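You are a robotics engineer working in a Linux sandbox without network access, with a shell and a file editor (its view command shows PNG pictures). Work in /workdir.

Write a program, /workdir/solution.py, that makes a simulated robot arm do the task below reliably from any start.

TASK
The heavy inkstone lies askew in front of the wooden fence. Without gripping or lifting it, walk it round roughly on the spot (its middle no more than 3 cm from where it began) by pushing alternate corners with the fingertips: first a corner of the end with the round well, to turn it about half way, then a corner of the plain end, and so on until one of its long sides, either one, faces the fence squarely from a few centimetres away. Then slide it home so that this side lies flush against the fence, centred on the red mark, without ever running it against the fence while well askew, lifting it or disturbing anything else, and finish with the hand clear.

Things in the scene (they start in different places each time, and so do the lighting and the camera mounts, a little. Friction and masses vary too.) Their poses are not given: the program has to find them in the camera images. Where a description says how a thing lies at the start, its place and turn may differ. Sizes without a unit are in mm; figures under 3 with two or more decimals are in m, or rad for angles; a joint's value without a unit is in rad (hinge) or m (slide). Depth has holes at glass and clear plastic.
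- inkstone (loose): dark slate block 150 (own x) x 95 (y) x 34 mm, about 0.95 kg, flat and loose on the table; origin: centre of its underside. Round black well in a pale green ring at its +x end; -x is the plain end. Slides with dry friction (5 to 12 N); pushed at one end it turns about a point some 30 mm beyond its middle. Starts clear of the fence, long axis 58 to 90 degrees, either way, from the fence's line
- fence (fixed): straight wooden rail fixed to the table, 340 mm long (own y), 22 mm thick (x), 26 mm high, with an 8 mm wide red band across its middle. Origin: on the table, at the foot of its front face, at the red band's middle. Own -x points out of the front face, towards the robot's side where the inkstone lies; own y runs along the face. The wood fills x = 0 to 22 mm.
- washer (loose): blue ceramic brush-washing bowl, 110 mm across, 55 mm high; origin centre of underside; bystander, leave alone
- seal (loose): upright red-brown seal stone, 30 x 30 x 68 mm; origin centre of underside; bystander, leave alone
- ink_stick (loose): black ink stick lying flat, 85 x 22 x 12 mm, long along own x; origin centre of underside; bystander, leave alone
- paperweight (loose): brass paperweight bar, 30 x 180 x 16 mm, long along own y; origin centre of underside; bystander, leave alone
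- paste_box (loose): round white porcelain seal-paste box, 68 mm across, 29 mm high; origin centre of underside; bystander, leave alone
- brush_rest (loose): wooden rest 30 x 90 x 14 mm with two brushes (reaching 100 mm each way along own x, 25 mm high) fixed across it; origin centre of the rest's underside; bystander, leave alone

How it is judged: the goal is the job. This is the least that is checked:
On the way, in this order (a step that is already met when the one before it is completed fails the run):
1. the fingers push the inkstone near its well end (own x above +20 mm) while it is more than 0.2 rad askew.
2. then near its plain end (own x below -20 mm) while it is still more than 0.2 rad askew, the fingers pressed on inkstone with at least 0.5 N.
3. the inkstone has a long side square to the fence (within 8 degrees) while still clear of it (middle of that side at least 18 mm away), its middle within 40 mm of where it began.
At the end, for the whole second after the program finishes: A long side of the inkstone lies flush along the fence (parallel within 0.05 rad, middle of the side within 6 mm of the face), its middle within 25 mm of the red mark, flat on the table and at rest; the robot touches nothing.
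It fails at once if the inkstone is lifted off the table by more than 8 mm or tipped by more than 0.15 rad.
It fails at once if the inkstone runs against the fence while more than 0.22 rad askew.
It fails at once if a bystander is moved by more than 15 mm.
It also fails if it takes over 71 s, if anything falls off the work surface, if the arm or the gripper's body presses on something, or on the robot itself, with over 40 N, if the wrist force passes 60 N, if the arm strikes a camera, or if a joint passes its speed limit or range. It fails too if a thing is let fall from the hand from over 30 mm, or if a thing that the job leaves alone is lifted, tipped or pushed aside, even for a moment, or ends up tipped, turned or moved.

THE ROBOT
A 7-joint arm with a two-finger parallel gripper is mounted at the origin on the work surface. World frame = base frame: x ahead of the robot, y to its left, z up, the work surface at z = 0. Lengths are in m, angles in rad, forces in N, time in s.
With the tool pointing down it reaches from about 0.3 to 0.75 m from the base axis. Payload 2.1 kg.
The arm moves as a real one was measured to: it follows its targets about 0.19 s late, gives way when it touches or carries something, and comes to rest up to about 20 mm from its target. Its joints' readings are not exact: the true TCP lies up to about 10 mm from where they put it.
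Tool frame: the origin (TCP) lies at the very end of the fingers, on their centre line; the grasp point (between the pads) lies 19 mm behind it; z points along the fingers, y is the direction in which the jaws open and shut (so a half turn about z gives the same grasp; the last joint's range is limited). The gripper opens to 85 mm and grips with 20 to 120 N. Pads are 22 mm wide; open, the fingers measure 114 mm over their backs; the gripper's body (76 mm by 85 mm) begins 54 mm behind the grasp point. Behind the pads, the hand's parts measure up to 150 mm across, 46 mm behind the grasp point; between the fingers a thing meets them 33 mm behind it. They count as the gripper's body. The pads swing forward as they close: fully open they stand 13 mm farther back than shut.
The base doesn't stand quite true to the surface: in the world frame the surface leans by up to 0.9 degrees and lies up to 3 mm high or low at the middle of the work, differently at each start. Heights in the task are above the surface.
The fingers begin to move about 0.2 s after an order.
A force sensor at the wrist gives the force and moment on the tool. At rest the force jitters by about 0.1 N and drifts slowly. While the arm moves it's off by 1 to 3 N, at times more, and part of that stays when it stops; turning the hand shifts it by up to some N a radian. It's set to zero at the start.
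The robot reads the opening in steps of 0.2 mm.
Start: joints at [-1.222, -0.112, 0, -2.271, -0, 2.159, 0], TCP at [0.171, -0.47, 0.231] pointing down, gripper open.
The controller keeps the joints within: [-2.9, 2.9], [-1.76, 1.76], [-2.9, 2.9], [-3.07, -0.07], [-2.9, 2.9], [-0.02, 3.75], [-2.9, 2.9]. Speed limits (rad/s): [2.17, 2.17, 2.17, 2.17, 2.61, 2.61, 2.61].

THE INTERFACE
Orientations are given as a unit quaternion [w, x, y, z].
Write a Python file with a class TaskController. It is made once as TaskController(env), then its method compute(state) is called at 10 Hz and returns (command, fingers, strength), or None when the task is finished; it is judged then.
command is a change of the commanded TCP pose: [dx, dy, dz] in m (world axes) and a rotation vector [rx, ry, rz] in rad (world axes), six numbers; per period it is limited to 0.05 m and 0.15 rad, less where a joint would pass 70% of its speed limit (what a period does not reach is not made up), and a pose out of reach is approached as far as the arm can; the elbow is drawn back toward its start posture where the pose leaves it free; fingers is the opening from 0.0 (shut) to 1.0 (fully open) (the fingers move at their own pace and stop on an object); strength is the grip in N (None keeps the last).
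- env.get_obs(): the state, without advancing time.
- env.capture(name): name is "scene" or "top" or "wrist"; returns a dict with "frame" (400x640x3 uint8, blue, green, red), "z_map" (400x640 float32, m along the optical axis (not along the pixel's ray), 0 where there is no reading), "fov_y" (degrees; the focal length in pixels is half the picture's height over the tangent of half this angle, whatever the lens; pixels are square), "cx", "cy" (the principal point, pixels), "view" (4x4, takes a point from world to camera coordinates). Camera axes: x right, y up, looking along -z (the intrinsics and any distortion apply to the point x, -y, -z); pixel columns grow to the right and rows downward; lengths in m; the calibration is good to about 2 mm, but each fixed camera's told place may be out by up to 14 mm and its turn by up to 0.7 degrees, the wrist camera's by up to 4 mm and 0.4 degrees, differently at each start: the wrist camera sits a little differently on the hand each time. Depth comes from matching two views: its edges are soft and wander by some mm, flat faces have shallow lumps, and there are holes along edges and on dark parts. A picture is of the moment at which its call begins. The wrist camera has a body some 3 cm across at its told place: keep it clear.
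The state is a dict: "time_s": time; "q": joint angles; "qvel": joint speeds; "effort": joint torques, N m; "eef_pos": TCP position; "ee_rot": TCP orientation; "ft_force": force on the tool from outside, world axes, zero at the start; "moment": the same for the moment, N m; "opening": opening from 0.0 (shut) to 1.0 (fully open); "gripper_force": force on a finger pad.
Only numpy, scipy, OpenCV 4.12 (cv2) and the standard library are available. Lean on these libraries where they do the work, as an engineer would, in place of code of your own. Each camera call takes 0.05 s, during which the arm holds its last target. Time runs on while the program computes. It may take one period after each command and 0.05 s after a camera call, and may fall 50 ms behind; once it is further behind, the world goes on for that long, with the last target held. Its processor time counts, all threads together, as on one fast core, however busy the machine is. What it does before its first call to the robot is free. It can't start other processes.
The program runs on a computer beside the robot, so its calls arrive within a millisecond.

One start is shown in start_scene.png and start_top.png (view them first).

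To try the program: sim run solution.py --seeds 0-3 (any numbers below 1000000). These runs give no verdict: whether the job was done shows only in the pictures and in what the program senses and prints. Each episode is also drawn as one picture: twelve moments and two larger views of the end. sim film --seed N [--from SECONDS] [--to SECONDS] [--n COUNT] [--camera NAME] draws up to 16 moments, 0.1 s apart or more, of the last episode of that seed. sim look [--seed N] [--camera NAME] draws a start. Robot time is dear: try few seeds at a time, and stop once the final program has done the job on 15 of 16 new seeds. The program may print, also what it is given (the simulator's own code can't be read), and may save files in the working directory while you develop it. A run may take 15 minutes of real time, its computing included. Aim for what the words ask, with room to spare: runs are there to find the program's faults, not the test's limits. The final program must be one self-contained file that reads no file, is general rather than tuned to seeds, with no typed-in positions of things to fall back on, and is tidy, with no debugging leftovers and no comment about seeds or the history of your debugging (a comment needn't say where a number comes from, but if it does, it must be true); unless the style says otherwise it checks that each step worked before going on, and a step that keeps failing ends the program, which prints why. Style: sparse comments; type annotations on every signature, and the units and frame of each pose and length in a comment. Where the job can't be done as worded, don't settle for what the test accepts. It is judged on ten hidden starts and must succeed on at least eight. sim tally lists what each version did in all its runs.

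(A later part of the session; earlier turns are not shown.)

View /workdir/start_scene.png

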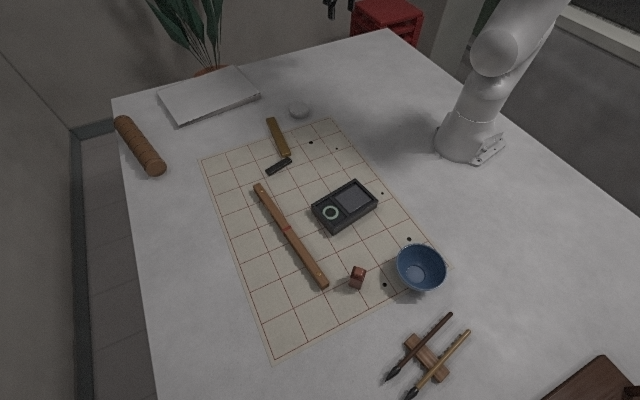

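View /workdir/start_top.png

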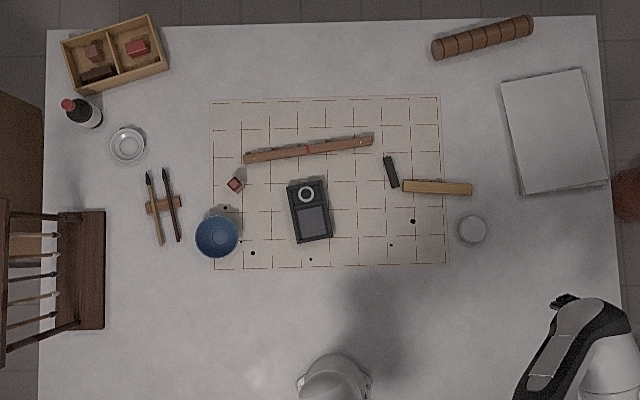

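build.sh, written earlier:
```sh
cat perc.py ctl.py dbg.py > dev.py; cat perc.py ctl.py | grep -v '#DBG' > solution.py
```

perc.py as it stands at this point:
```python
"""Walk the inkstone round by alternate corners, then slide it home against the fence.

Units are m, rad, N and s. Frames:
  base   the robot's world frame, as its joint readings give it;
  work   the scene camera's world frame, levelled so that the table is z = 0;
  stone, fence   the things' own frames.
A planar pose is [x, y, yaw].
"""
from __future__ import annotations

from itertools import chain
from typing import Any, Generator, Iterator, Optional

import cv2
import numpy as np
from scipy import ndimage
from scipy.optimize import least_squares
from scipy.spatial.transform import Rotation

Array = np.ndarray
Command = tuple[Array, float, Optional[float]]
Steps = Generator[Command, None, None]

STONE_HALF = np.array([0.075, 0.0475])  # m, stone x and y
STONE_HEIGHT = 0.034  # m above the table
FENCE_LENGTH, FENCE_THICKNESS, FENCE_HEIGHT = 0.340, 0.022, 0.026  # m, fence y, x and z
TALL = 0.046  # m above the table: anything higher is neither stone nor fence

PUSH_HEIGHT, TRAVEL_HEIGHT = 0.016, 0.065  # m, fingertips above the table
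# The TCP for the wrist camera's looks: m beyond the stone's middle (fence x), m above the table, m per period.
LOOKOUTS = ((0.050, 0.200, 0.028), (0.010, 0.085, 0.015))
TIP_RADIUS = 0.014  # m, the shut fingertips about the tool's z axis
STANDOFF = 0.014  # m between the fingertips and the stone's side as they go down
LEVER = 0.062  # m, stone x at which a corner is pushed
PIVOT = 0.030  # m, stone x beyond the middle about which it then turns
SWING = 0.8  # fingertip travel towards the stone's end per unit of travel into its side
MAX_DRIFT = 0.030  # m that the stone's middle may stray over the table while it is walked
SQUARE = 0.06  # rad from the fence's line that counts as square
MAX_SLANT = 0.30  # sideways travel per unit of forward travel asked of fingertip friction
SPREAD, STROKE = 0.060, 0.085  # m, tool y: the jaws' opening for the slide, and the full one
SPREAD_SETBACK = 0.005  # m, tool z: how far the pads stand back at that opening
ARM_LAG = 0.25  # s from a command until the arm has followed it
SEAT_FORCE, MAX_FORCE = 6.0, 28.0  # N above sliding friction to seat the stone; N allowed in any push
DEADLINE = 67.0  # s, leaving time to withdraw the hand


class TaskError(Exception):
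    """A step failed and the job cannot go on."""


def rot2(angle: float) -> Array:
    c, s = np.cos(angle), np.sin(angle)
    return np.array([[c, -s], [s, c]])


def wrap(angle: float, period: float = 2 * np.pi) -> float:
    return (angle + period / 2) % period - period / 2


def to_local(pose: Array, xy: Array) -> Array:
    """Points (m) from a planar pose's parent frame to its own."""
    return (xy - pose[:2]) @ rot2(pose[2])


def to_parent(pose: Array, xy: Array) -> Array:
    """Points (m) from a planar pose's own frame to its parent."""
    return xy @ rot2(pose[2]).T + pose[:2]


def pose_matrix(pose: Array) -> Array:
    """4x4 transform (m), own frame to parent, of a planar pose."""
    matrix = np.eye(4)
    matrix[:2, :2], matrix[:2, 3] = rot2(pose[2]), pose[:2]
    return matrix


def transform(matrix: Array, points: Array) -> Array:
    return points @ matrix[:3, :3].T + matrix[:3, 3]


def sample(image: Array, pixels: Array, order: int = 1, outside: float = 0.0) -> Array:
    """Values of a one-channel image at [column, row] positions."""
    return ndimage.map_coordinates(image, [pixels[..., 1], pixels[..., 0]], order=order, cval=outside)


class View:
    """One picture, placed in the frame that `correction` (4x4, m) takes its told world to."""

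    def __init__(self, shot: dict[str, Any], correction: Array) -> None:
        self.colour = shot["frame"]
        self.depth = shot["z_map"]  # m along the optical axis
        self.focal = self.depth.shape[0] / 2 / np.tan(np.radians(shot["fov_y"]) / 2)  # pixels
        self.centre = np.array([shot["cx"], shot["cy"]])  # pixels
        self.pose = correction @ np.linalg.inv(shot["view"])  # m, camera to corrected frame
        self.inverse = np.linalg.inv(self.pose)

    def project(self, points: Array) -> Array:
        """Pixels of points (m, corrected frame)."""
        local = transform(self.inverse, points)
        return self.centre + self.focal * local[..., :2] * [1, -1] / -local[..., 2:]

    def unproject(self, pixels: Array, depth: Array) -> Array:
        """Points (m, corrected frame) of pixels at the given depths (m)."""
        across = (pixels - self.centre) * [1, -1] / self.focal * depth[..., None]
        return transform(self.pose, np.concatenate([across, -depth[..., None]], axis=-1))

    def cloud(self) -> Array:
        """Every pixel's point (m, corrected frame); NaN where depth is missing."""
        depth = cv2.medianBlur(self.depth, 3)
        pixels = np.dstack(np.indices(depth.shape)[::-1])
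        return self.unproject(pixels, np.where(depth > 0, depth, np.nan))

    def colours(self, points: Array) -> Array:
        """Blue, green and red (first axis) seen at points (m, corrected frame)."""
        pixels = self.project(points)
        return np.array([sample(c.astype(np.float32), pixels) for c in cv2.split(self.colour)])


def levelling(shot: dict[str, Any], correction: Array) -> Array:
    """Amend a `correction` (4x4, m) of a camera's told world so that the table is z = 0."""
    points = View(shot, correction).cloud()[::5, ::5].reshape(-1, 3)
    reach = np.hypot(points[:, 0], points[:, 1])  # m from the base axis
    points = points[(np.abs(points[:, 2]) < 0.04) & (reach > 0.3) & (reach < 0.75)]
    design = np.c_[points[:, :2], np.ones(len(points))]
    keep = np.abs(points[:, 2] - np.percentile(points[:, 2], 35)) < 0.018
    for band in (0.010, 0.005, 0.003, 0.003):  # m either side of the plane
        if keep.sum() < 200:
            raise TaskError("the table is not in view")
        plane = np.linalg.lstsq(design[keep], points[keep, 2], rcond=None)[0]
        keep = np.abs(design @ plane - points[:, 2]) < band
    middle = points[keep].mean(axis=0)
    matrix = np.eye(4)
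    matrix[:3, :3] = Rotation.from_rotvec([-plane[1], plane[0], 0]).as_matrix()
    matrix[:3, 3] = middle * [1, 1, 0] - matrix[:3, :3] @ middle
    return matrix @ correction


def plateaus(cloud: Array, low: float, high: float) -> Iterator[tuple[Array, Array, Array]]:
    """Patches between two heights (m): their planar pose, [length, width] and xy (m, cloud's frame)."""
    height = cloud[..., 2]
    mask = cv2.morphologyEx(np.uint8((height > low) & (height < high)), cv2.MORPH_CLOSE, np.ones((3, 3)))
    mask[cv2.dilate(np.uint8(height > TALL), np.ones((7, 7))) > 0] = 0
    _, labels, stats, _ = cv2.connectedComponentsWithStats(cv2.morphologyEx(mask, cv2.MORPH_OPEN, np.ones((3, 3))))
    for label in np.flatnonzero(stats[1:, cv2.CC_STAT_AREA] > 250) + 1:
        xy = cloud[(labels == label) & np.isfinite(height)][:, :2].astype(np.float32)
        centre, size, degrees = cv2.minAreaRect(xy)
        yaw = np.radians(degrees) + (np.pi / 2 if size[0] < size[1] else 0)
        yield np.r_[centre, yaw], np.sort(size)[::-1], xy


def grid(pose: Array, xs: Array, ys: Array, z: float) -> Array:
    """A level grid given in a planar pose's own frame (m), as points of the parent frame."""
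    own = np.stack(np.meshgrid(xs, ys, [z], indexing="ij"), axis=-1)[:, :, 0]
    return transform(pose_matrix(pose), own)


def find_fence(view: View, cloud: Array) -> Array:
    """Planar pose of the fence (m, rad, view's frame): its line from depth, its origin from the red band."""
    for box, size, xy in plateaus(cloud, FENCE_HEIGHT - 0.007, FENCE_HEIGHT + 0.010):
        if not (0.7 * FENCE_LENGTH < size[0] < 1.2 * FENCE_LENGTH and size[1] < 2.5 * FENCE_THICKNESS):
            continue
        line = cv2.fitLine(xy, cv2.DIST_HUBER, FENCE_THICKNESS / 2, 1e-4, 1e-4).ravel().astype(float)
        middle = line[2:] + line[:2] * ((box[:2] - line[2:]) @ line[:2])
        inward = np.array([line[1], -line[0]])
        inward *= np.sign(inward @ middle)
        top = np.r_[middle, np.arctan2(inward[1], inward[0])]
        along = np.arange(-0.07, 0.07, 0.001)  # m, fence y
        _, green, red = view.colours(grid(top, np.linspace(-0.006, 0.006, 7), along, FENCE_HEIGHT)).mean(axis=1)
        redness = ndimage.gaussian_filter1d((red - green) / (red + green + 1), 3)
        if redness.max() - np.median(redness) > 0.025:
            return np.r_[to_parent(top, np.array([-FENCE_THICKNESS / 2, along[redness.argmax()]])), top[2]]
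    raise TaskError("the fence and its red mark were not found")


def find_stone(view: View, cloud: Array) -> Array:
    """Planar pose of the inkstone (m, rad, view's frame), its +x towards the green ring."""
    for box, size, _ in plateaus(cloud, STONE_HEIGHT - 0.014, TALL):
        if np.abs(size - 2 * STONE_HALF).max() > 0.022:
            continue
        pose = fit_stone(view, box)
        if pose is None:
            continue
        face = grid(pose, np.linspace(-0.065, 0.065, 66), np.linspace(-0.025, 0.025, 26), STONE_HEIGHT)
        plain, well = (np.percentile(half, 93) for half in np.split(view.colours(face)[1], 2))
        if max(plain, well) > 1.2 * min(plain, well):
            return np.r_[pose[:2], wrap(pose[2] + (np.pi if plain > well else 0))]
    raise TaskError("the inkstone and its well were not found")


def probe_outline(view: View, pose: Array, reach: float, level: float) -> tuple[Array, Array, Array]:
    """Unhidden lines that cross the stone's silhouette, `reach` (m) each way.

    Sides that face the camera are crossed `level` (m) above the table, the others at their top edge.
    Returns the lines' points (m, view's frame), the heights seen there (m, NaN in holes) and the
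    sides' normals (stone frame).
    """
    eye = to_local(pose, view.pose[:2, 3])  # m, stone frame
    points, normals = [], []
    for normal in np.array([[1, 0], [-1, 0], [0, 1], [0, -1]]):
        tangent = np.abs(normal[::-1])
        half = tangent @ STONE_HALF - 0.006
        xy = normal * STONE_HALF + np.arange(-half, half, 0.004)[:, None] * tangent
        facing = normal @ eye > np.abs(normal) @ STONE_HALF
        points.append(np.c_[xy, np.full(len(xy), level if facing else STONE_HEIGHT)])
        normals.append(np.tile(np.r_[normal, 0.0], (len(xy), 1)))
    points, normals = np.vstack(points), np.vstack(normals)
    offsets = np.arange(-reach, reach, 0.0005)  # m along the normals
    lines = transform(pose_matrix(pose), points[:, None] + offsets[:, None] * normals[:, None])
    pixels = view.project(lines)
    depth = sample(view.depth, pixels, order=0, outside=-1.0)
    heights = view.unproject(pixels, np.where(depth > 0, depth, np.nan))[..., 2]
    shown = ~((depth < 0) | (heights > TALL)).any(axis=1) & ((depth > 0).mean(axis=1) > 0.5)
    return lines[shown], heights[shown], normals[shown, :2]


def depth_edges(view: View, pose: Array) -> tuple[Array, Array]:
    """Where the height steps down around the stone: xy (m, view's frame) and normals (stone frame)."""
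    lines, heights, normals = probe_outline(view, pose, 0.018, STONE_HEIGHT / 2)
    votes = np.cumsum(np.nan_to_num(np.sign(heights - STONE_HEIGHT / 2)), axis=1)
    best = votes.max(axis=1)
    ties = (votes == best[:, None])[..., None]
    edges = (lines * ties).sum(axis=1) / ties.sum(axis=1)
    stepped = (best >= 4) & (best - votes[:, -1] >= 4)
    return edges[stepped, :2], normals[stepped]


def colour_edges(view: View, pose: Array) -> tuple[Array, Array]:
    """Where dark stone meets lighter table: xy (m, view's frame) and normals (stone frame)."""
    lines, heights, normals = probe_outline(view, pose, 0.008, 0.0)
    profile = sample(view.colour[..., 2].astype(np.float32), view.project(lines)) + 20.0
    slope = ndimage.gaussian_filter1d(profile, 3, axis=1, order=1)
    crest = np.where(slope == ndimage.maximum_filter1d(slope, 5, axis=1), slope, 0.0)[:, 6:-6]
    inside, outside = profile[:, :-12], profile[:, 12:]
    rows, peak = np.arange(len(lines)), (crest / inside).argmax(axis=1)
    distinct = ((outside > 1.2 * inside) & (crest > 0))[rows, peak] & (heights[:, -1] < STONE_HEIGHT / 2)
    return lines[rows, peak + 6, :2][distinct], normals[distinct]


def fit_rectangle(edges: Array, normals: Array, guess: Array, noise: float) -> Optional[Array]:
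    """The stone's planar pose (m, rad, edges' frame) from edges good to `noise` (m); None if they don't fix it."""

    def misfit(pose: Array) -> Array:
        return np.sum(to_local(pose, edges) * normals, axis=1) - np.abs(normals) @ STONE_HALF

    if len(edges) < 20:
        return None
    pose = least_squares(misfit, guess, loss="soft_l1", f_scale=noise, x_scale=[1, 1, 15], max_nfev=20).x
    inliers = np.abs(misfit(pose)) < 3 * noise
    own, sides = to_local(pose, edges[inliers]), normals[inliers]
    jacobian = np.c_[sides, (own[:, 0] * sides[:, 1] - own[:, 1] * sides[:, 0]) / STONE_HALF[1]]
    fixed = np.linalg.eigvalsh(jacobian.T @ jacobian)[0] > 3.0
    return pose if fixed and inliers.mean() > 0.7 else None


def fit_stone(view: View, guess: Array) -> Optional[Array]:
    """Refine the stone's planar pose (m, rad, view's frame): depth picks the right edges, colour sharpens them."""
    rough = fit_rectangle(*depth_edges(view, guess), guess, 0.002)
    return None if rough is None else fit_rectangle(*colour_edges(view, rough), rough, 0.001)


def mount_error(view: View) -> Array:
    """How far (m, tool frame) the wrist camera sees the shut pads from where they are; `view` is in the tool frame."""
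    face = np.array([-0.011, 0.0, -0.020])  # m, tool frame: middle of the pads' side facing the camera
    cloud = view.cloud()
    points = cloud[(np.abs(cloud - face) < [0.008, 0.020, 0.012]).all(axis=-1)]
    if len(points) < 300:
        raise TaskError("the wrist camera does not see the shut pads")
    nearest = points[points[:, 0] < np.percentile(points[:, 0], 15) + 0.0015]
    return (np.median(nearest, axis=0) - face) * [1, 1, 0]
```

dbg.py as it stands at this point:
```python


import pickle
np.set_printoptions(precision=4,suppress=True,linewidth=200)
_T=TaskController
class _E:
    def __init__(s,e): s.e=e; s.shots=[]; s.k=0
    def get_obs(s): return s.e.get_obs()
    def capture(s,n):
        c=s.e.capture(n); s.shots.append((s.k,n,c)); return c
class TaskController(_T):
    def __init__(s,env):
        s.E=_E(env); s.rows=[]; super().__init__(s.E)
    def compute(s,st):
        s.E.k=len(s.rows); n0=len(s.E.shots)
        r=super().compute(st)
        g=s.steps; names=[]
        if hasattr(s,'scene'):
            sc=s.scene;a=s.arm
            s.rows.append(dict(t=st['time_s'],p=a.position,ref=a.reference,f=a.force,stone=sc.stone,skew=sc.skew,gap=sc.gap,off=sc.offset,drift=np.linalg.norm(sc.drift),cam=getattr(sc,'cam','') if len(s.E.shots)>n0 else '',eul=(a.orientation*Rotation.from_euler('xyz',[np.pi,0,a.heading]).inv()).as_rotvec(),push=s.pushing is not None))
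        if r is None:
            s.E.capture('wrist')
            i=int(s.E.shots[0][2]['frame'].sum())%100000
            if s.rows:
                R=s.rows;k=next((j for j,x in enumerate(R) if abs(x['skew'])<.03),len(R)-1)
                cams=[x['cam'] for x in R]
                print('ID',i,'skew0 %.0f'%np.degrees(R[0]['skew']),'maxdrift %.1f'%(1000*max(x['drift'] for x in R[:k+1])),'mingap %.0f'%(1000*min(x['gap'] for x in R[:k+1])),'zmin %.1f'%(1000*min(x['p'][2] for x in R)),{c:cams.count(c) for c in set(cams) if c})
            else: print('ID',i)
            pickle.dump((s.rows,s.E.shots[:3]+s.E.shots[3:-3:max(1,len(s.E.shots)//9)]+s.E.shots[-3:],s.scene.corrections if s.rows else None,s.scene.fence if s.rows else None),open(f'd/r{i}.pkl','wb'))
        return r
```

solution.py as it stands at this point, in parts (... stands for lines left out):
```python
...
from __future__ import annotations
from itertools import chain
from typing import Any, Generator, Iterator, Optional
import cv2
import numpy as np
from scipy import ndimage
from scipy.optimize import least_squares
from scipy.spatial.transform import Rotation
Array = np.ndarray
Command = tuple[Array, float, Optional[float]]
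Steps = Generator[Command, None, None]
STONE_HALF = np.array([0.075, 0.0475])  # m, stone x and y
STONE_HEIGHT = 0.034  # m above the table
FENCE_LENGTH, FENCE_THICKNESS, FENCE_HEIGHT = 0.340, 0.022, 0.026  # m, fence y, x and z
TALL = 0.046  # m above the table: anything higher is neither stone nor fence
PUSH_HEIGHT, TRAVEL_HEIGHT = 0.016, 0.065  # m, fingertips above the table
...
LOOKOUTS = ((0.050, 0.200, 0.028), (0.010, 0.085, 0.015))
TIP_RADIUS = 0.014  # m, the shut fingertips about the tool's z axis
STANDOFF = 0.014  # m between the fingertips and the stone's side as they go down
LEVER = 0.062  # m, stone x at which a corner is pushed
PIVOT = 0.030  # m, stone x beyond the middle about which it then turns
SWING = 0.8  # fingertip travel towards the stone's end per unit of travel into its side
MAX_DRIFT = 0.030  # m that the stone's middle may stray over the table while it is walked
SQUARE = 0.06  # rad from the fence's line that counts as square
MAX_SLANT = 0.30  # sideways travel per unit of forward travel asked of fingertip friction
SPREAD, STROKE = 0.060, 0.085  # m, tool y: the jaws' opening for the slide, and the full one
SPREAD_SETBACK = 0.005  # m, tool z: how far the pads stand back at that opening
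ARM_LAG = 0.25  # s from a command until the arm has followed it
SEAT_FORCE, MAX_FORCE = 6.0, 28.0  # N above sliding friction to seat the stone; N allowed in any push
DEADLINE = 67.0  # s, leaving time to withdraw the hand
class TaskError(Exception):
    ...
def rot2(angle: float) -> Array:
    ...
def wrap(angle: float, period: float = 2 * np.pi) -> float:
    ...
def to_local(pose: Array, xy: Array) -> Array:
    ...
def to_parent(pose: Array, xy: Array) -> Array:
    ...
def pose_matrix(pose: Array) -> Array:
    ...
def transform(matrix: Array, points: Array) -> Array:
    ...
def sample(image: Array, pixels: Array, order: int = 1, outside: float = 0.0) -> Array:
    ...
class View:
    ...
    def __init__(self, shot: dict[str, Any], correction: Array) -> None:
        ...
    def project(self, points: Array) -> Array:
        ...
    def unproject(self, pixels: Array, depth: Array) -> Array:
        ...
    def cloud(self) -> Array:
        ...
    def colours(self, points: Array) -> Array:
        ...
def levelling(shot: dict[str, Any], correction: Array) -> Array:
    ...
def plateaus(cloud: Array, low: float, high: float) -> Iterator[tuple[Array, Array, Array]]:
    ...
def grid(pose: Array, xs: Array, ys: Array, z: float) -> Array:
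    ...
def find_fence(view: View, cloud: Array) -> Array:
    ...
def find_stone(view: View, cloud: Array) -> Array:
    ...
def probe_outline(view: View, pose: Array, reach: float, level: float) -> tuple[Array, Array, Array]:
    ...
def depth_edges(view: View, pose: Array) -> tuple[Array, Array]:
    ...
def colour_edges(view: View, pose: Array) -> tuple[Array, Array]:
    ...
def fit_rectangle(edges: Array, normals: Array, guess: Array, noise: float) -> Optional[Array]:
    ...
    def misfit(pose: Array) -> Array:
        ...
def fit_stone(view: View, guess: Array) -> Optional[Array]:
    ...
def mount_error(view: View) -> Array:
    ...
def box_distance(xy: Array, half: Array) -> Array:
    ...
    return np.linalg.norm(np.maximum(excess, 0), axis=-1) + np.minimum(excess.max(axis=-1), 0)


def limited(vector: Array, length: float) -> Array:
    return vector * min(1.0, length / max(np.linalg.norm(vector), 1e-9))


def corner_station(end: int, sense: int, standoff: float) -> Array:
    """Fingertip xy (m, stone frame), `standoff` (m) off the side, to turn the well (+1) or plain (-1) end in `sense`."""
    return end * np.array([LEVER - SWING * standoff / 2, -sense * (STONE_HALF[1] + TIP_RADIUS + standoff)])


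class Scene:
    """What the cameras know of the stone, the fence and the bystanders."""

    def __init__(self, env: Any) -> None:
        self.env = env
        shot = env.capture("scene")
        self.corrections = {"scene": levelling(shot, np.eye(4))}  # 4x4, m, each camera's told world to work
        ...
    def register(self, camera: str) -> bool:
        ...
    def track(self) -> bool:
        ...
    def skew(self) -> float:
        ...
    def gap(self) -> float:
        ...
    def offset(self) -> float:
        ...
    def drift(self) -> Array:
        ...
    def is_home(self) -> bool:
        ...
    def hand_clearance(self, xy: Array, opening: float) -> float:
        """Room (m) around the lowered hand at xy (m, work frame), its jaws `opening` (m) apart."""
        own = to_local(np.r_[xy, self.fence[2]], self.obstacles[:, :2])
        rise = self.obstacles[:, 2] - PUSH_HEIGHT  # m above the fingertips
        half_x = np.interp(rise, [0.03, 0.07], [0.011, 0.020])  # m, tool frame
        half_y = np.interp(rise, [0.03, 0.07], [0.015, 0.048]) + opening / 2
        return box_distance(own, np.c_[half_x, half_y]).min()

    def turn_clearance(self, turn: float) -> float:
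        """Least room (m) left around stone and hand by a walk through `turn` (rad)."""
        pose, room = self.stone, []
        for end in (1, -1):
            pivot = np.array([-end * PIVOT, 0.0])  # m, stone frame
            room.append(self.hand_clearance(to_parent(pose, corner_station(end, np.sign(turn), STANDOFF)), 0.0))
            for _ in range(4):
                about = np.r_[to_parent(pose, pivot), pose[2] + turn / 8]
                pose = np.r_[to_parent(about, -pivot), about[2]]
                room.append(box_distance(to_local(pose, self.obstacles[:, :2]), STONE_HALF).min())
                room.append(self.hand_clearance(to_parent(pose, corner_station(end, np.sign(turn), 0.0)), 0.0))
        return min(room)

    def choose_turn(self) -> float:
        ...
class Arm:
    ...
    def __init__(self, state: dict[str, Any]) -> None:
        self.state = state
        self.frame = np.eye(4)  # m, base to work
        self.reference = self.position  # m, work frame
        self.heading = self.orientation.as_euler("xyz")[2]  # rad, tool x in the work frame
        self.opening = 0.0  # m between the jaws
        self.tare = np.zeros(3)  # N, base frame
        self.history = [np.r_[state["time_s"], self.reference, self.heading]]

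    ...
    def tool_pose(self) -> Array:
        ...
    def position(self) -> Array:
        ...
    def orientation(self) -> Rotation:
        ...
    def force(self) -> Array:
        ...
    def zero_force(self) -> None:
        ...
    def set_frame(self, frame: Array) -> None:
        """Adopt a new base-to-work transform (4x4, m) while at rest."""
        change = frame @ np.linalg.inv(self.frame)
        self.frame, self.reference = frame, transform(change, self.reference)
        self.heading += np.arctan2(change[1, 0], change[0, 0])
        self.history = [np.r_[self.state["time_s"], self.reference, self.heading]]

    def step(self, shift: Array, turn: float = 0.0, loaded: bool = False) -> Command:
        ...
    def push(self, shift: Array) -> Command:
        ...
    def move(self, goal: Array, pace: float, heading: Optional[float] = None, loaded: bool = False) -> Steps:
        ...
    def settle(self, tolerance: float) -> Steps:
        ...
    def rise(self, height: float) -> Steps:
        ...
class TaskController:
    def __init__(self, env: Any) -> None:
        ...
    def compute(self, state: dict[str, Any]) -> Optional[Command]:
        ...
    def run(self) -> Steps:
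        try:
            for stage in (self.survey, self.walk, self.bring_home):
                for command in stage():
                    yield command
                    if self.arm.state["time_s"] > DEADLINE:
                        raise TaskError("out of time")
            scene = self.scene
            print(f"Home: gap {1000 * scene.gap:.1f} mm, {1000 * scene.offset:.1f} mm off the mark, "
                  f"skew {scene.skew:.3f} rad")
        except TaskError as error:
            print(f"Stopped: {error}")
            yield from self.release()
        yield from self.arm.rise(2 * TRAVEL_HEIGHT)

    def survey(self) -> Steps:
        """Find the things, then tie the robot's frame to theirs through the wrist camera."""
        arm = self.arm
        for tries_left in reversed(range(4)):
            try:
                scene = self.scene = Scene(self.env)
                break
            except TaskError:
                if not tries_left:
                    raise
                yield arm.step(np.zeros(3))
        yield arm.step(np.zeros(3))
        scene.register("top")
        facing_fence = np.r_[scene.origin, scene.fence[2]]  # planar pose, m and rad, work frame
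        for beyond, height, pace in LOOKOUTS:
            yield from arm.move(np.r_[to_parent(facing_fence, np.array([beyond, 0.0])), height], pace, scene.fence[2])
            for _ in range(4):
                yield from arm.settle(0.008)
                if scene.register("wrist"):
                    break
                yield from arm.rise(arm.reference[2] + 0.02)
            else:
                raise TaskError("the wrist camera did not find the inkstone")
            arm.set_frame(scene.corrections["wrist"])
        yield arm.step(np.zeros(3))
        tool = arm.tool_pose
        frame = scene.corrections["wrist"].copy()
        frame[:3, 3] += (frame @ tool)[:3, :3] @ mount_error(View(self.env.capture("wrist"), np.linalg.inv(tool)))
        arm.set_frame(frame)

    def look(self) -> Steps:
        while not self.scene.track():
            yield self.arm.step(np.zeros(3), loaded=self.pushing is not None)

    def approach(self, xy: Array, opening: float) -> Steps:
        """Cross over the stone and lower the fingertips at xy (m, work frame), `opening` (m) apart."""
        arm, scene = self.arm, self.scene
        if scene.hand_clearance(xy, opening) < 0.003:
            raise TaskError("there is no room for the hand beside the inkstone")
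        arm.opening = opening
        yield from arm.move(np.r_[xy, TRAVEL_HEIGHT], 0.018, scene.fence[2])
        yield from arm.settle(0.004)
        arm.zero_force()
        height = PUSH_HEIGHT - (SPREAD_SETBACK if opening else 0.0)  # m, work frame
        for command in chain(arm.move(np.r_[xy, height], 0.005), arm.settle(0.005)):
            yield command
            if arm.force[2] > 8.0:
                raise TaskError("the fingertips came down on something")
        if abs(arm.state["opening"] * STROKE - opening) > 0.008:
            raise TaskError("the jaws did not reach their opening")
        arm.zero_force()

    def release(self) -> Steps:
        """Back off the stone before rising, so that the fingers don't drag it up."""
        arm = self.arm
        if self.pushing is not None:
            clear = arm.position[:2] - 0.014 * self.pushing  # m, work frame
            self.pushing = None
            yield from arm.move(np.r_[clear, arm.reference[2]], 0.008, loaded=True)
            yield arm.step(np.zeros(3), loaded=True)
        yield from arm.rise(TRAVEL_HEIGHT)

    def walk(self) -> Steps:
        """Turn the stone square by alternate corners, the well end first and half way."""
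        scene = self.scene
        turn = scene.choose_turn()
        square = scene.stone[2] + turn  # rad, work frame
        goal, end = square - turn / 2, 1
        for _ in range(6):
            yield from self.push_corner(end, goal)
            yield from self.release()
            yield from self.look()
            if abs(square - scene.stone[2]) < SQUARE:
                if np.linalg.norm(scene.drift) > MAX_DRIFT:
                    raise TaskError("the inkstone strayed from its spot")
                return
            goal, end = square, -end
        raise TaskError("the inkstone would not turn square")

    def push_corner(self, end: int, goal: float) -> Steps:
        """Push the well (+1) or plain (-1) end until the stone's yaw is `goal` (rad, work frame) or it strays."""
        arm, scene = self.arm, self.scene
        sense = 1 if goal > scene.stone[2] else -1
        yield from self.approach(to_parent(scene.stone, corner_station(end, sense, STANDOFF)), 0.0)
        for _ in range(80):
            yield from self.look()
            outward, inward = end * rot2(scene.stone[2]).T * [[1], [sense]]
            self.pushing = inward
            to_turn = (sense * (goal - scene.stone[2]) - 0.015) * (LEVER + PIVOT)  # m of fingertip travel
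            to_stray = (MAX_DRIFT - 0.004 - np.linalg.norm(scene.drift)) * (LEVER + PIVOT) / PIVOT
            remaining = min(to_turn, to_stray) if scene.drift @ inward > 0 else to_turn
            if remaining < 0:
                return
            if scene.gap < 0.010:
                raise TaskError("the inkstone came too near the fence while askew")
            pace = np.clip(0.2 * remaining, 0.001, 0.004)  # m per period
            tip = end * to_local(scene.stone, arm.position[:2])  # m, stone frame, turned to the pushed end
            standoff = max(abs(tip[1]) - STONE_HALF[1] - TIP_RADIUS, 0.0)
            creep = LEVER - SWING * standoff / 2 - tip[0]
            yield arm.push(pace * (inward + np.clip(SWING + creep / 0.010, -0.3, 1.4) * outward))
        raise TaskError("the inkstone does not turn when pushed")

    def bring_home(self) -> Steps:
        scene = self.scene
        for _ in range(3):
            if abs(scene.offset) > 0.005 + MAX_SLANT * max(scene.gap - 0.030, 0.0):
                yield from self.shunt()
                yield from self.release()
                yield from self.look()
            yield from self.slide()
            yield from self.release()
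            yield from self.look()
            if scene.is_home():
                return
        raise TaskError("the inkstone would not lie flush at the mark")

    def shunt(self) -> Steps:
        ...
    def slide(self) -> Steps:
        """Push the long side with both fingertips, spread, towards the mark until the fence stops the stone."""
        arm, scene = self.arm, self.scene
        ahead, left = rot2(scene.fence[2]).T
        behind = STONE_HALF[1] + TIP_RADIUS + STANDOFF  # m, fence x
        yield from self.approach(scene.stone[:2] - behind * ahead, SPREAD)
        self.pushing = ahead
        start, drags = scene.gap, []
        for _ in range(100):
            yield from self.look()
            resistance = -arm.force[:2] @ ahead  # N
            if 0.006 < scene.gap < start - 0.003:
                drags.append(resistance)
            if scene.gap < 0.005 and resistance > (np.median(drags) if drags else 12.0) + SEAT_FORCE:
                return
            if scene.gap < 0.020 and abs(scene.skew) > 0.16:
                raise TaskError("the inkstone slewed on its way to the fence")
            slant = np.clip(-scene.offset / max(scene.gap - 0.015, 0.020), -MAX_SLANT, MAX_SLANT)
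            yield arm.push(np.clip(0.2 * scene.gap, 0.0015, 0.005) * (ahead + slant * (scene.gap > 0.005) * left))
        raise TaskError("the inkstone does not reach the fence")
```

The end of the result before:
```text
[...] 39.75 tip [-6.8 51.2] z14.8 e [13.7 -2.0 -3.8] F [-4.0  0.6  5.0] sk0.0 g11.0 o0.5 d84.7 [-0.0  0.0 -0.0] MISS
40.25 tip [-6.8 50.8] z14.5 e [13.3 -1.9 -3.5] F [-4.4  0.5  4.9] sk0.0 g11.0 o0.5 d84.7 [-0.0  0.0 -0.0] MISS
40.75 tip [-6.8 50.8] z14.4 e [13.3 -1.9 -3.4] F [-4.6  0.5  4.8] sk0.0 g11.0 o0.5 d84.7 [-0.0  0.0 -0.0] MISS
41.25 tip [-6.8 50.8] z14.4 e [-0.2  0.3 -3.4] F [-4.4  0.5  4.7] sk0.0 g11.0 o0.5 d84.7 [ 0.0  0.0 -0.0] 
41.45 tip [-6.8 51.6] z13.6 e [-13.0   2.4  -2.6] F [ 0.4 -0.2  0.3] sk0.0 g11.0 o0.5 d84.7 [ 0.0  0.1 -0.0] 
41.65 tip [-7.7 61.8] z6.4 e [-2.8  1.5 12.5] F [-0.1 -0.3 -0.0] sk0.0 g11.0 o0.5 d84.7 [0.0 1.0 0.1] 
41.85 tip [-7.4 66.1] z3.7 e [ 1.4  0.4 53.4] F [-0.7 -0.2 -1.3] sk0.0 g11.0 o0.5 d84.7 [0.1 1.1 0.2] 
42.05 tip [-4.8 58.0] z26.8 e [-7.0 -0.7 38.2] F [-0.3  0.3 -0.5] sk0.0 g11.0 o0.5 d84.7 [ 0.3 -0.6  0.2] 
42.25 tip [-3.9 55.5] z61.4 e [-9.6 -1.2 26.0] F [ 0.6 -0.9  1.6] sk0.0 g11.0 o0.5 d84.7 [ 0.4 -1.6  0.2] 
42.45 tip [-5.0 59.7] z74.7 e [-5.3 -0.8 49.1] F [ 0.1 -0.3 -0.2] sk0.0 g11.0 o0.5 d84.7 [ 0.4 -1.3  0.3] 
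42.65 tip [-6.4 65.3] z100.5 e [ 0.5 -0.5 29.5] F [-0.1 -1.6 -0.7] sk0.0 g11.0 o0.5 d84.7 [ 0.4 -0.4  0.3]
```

```bash
cd /workdir; python3 - <<'E'
s=open('ctl.py').read()
a=s.index("def corner_station");b=s.index("class Scene")
s=s[:a]+'''def corner_station(end: int, sense: int, skew: float, standoff: float) -> Array:
    """Fingertip xy (m, stone frame), `standoff` (m) off the side, to turn the well (+1) or plain (-1) end in `sense`.

    The hand stays square to the fence, so as `skew` (rad) falls the contact moves to its outer edge.
    """
    lever = np.interp(abs(skew), [0.3, 1.2], [LEVER - 0.004, LEVER + 0.004])
    return end * np.array([lever - SWING * standoff / 2, -sense * (STONE_HALF[1] + TIP_RADIUS + standoff)])


'''+s[b:]
s=s.replace('''        pose, room = self.stone, []
        for end in (1, -1):
            pivot = np.array([-end * PIVOT, 0.0])  # m, stone frame
            room.append(self.hand_clearance(to_parent(pose, corner_station(end, np.sign(turn), STANDOFF)), 0.0))
''','''        pose, room = self.stone, []
        for end in (1, -1):
            pivot = np.array([-end * PIVOT, 0.0])  # m, stone frame
            landing, contact = (corner_station(end, np.sign(turn), self.skew, off) for off in (STANDOFF, 0.0))
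            room.append(self.hand_clearance(to_parent(pose, landing), 0.0))
''').replace("to_parent(pose, corner_station(end, np.sign(turn), 0.0))","to_parent(pose, contact)")
s=s.replace("corner_station(end, sense, STANDOFF)","corner_station(end, sense, scene.skew, STANDOFF)")
s=s.replace('''            tip = end * to_local(scene.stone, arm.position[:2])  # m, stone frame, turned to the pushed end
''','''            tip = to_local(scene.stone, arm.position[:2])  # m, stone frame
''').replace("creep = LEVER - SWING * standoff / 2 - tip[0]","creep = end * (corner_station(end, sense, scene.skew, standoff) - tip)[0]  # m short of the corner")
s=s.replace("creep / 0.010, -0.3, 1.4)","creep / 0.010, -0.8, 1.3)")
# Arm
s=s.replace('''        self.history = [np.r_[state["time_s"], self.reference, self.heading]]
''','').replace('''        self.history = [np.r_[self.state["time_s"], self.reference, self.heading]]
''','')
a=s.index("    def step(");b=s.index("class TaskController")
s=s[:a]+'''    def command(self, shift: Array, turn: Array) -> Command:
        """The order for a shift (m) and a rotation vector (rad), both in the work frame."""
        to_base = self.frame[:3, :3].T
        return np.r_[to_base @ shift, to_base @ turn], self.opening / STROKE, 80.0

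    def hold(self) -> Command:
        return self.command(np.zeros(3), np.zeros(3))

    def twist(self) -> Array:
        """Rotation vector (rad, work frame) that would point the tool straight down at its heading."""
        return (Rotation.from_euler("xyz", [np.pi, 0, self.heading]) * self.orientation.inv()).as_rotvec()

    def push(self, shift: Array) -> Command:
        """One level step (xy, m, work frame) against the stone."""
        if np.linalg.norm(self.force) > MAX_FORCE:
            raise TaskError("the push met too much resistance")
        self.reference = self.reference + np.r_[shift, 0.0]
        sag = self.reference[2] - self.position[2]
        # Friction pins the fingertips to the stone; trimming small height errors would only wind the arm up.
        return self.command(np.r_[shift, TRIM * (sag - np.clip(sag, -0.005, 0.003))], TRIM / 2 * self.twist())

    def move(self, goal: Array, pace: float, heading: Optional[float] = None) -> Steps:
        """Ease to `goal` (m, work frame) and `heading` (rad) at a mean `pace` (m per period)."""
        shift = goal - self.reference
        turn = 0.0 if heading is None else wrap(heading - self.heading)
        count = int(np.ceil(max(np.linalg.norm(shift) / pace, abs(turn) / 0.08, 1)))
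        for share in np.diff(1 - np.cos(np.linspace(0, np.pi, count + 1))) / 2:
            self.reference, self.heading = self.reference + share * shift, self.heading + share * turn
            yield self.command(share * shift, np.array([0.0, 0.0, share * turn]))

    def settle(self, tolerance: float) -> Steps:
        """Let the arm catch up, then trim until the TCP rests within `tolerance` (m, each work axis) of its reference."""
        for count in range(20):
            before = self.position
            error = self.reference - before
            if count >= 3 and np.abs(error).max() > tolerance:
                yield self.command(TRIM * limited(error, 0.012), TRIM * limited(self.twist(), 0.06))
            else:
                yield self.hold()
            miss = np.abs(self.reference - self.position).max()
            if count >= 2 and miss < tolerance and np.linalg.norm(self.position - before) < 0.0012:
                return
        if miss > 0.010:
            raise TaskError(f"the arm stays {1000 * miss:.0f} mm from its target")

    def rise(self, height: float) -> Steps:
        """Go straight up to at least `height` (m, work frame)."""
        if self.reference[2] < height:
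            yield from self.move(np.r_[self.reference[:2], height], 0.015)
        for _ in range(6):
            if self.position[2] > height - 0.02:
                return
            yield self.hold()


'''+s[b:]
s=s.replace("self.arm.step(np.zeros(3), loaded=self.pushing is not None)","self.arm.hold()").replace("arm.step(np.zeros(3), loaded=True)","arm.hold()").replace("arm.step(np.zeros(3))","arm.hold()")
s=s.replace("np.r_[clear, arm.reference[2]], 0.008, loaded=True)","np.r_[clear, arm.reference[2] + 0.004], 0.008)")
s=s.replace("arm.settle(0.005))","arm.settle(0.007))")
a=s.index("            yield from self.slide()");b=s.index("            if scene.is_home()")
s=s[:a]+'''            yield from self.slide()
            yield from self.release()
            yield from self.arm.move(np.r_[to_parent(scene.fence, PARKING[:2]), PARKING[2]], 0.015)
            yield from self.arm.settle(0.020)
            yield from self.look()
'''+s[b:]
a=s.index("        start, drags = scene.gap")
s=s[:a]+'''        start, drags = scene.gap, []
        for _ in range(120):
            # The fence hides the stone's edge for the last stretch, so the fingertips measure that gap.
            felt = -to_local(scene.fence, arm.position[:2])[0] - PAD_HALF_WIDTH - 2 * STONE_HALF[1]  # m, fence x
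            blind = felt < 0.018 and scene.gap < 0.030
            if not blind and not scene.track():
                yield arm.hold()
                continue
            gap = felt if blind else scene.gap
            resistance = -arm.force[:2] @ ahead  # N
            if 0.006 < gap < start - 0.005:
                drags.append(resistance)
            if felt < 0.006 and resistance > (np.median(drags[-8:]) if drags else 12.0) + SEAT_FORCE:
                print('seated felt %.1f drag %.1f'%(1000*felt,np.median(drags or [0]))) #DBG
                return
            if scene.gap < 0.030 and abs(scene.skew) > 0.16:
                raise TaskError("the inkstone slewed on its way to the fence")
            slant = 0.0 if blind else np.clip(-scene.offset / max(gap - 0.030, 0.020), -MAX_SLANT, MAX_SLANT)
            yield arm.push((0.0015 if blind else 0.004) * (ahead + slant * left))
        raise TaskError("the inkstone does not reach the fence")
'''
s=s.replace("yield from self.arm.rise(2 * TRAVEL_HEIGHT)\n","").replace("            yield from self.release()\n        \n","            yield from self.release()\n\n")
s=s.replace("[0.03, 0.07], [0.011, 0.020]","[0.03, 0.07], [PAD_HALF_WIDTH, 0.020]")
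open('ctl.py','w').write(s)
s=open('perc.py').read()
s=s.replace("LEVER = 0.062","LEVER = 0.060").replace("= 0.016, 0.065","= 0.013, 0.065").replace("MAX_SLANT = 0.30","MAX_SLANT = 0.40")
s=s.replace("ARM_LAG = 0.25  # s from a command until the arm has followed it\n","PARKING = np.array([-0.170, -0.040, 0.120])  # m, fence frame: the TCP when the hand is clear\nTRIM = 0.25  # share of the arm's pose error corrected per period\n")
s=s.replace("STANDOFF =","PAD_HALF_WIDTH = 0.011  # m, tool x\nSTANDOFF =").replace("np.array([-0.011, 0.0, -0.020])","np.array([-PAD_HALF_WIDTH, 0.0, -0.020])")
open('perc.py','w').write(s)
E
cat > summ.py <<'E'
import sys,pickle,itertools
from perc import *
np.set_printoptions(precision=0,suppress=True,linewidth=200)
for i in sys.argv[1:]:
  R,S,C,F=pickle.load(open(f'd/r{i}.pkl','rb'));print(i)
  for k,g in itertools.groupby(R,lambda r:r['push']):
    g=list(g)
    T=np.array([1000*to_local(r['stone'],r['p'][:2]) for r in g]);z=np.array([1000*r['p'][2] for r in g]);sk=np.degrees([r['skew'] for r in g])
    if k: print('  t %.1f-%.1f'%(g[0]['t'],g[-1]['t']),'land',T[0],'end',T[-1],'|x| %.0f..%.0f'%(abs(T[:,0]).min(),abs(T[:,0]).max()),'z %.0f %.0f..%.0f'%(z[0],z.min(),z.max()),'sk %.1f..%.1f'%(sk.min(),sk.max()),'off %.0f>%.0f'%(1000*g[0]['off'],1000*g[-1]['off']),'F %.1f'%max(np.linalg.norm(r['f']) for r in g))
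E
sh build.sh; sim run dev.py --seeds 0-3 | tee log; python3 summ.py $(awk '/ID/{print $2}' log)
```

```text
seed 0: ran (42.41 s, 0.06 s of it while the program computed)
  peaks (forces smoothed over 0.04 s; joint_speed as a share of its limit): {'wrist_N': 10.54, 'joint_speed': 0.47}
  printed:
    reg top [0.0153 0.0019 0.0022] -0.0125
    reg wrist [ 0.0195 -0.0044  0.0047] -0.0098
    reg wrist [-0.0012  0.0033  0.0018] -0.0094
    mount [ 0.0023  0.0003 -0.0001]
    room 0.82 0.032
    room -2.32 0.036
    approach 4.8 room 0.032
    walked -23.0 [-0.002   0.0123] 0.0657 0.0448
    approach 12.5 room 0.089
    walked 0.1 [0.0126 0.0049] 0.0753 0.0408
    approach 19.5 room 0.056
    shunted -0.1 0.076 0.0001
    approach 27.8 room 0.106
    seated felt -0.2 drag 2.9
    Stopped: lost sight of the inkstone
    ID 86220 skew0 -47 maxdrift 13.1 mingap 47 zmin 4.1 {'top': 1, 'MISS': 7, 'wrist': 21, 'scene': 73}
seed 1: ran (36.46 s, 0.06 s of it while the program computed)
  peaks (forces smoothed over 0.04 s; joint_speed as a share of its limit): {'wrist_N': 11.09, 'joint_speed': 0.44}
  printed:
    reg top [-0.0146  0.0178 -0.0001] 0.0032
    reg wrist [ 0.0061 -0.0107 -0.0036] -0.0059
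    reg wrist [-0.0011  0.003  -0.0004] -0.0051
    mount [ 0.0019 -0.003  -0.0001]
    room 1.17 0.051
    room -1.97 0.051
    approach 4.6 room 0.052
    walked -33.8 [-0.0256  0.0069] 0.0929 0.0069
    approach 13.4 room 0.228
    walked -0.0 [0.0023 0.0075] 0.0991 0.002
    approach 21.4 room 0.174
    seated felt 0.6 drag 3.6
    Stopped: lost sight of the inkstone
    ID 72641 skew0 -67 maxdrift 26.7 mingap 61 zmin 3.1 {'MISS': 7, 'scene': 91}
seed 2: ran (45.26 s, 0.06 s of it while the program computed)
  peaks (forces smoothed over 0.04 s; joint_speed as a share of its limit): {'wrist_N': 10.71, 'joint_speed': 0.42}
  printed:
    reg top [ 0.017  -0.008   0.0037] -0.0127
    reg wrist [ 0.0175 -0.0158 -0.0038] -0.0056
    reg wrist [-0.0008  0.002   0.0042] -0.005
    mount [ 0.003  -0.0006 -0.0001]
    room 1.56 0.048
    room -1.58 0.048
    approach 4.7 room 0.071
    walked -48.6 [0.0017 0.0267] 0.0565 0.0457
    approach 12.8 room 0.124
    walked 0.4 [0.0188 0.0033] 0.0752 0.0257
    approach 23.4 room 0.05
    shunted -2.9 0.0733 -0.0029
    approach 30.7 room 0.166
    seated felt 0.5 drag 3.2
    Stopped: lost sight of the inkstone
    ID 47551 skew0 -89 maxdrift 26.9 mingap 55 zmin 4.0 {'wrist': 18, 'MISS': 7, 'scene': 89}
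seed 3: ran (35.47 s, 0.07 s of it while the program computed)
  peaks (forces smoothed over 0.04 s; joint_speed as a share of its limit): {'wrist_N': 11.73, 'joint_speed': 0.42}
  printed:
    reg top [-0.0021 -0.0134  0.0021] -0.006
    reg wrist [ 0.0044 -0.0126 -0.0061] -0.0051
    reg wrist [-0.0006  0.0031  0.0002] -0.0043
    mount [-0.0003 -0.0001  0.    ]
    room 1.45 0.061
    room -1.69 0.06
    approach 4.2 room 0.076
    walked -41.4 [0.0015 0.0234] 0.0695 0.0192
    approach 12.9 room 0.205
    walked -0.1 [0.0224 0.0077] 0.0869 0.0026
    approach 21.0 room 0.172
    seated felt -0.0 drag 3.8
    Stopped: lost sight of the inkstone
    ID 5272 skew0 -83 maxdrift 23.6 mingap 64 zmin 4.3 {'MISS': 7, 'scene': 91}
seed 0 drawn, picture: /workdir/pics/film_12_0.png
seed 1 drawn, picture: /workdir/pics/film_12_1.png
seed 2 drawn, picture: /workdir/pics/film_12_2.png
seed 3 drawn, picture: /workdir/pics/film_12_3.png
4 run
86220
  t 7.5-11.3 land [ 50. -72.] end [ 65. -57.] |x| 50..66 z 16 15..18 sk -47.1..-24.3 off 33>44 F 3.4
  t 15.4-18.4 land [-55.  79.] end [-56.  60.] |x| 54..60 z 17 17..19 sk -23.1..-1.0 off 46>41 F 2.7
  t 22.6-26.4 land [103.   5.] end [90. -5.] |x| 90..103 z 16 12..16 sk -1.7..0.3 off 40>3 F 4.0
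  t 32.1-36.9 land [-1. 77.] end [-1. 40.] |x| 0..1 z 9 8..10 sk -0.5..0.2 off -1>0 F 9.5
72641
  t 7.4-12.2 land [ 53. -71.] end [ 67. -59.] |x| 53..73 z 16 14..18 sk -67.2..-34.5 off -5>7 F 3.8
  t 16.4-20.3 land [-52.  79.] end [-58.  59.] |x| 52..64 z 17 17..20 sk -34.2..-1.4 off 8>2 F 4.3
  t 25.3-31.0 land [ 1. 77.] end [-2. 36.] |x| 0..3 z 8 7..9 sk -2.2..0.1 off 2>-1 F 9.7
47551
  t 7.5-11.7 land [ 57. -73.] end [ 63. -60.] |x| 57..71 z 13 13..15 sk -89.7..-49.9 off 19>45 F 2.7
  t 17.4-22.3 land [-57.  76.] end [-60.  60.] |x| 57..63 z 14 9..14 sk -48.8..-0.9 off 46>25 F 3.7
  t 26.4-29.4 land [102.   2.] end [91. -5.] |x| 91..102 z 14 13..15 sk -2.0..0.3 off 24>3 F 4.3
  t 35.0-39.8 land [-5. 77.] end [-5. 39.] |x| 3..5 z 9 8..10 sk -1.0..0.1 off -0>0 F 9.8
5272
  t 6.7-11.7 land [ 52. -72.] end [ 66. -57.] |x| 52..70 z 15 13..17 sk -83.2..-42.6 off -4>17 F 3.5
  t 15.8-19.9 land [-55.  82.] end [-56.  58.] |x| 54..63 z 16 16..18 sk -41.5..-1.6 off 19>3 F 3.0
  t 24.7-30.0 land [ 0. 77.] end [-3. 36.] |x| 0..3 z 9 9..10 sk -1.2..0.3 off 3>-0 F 11.0
```

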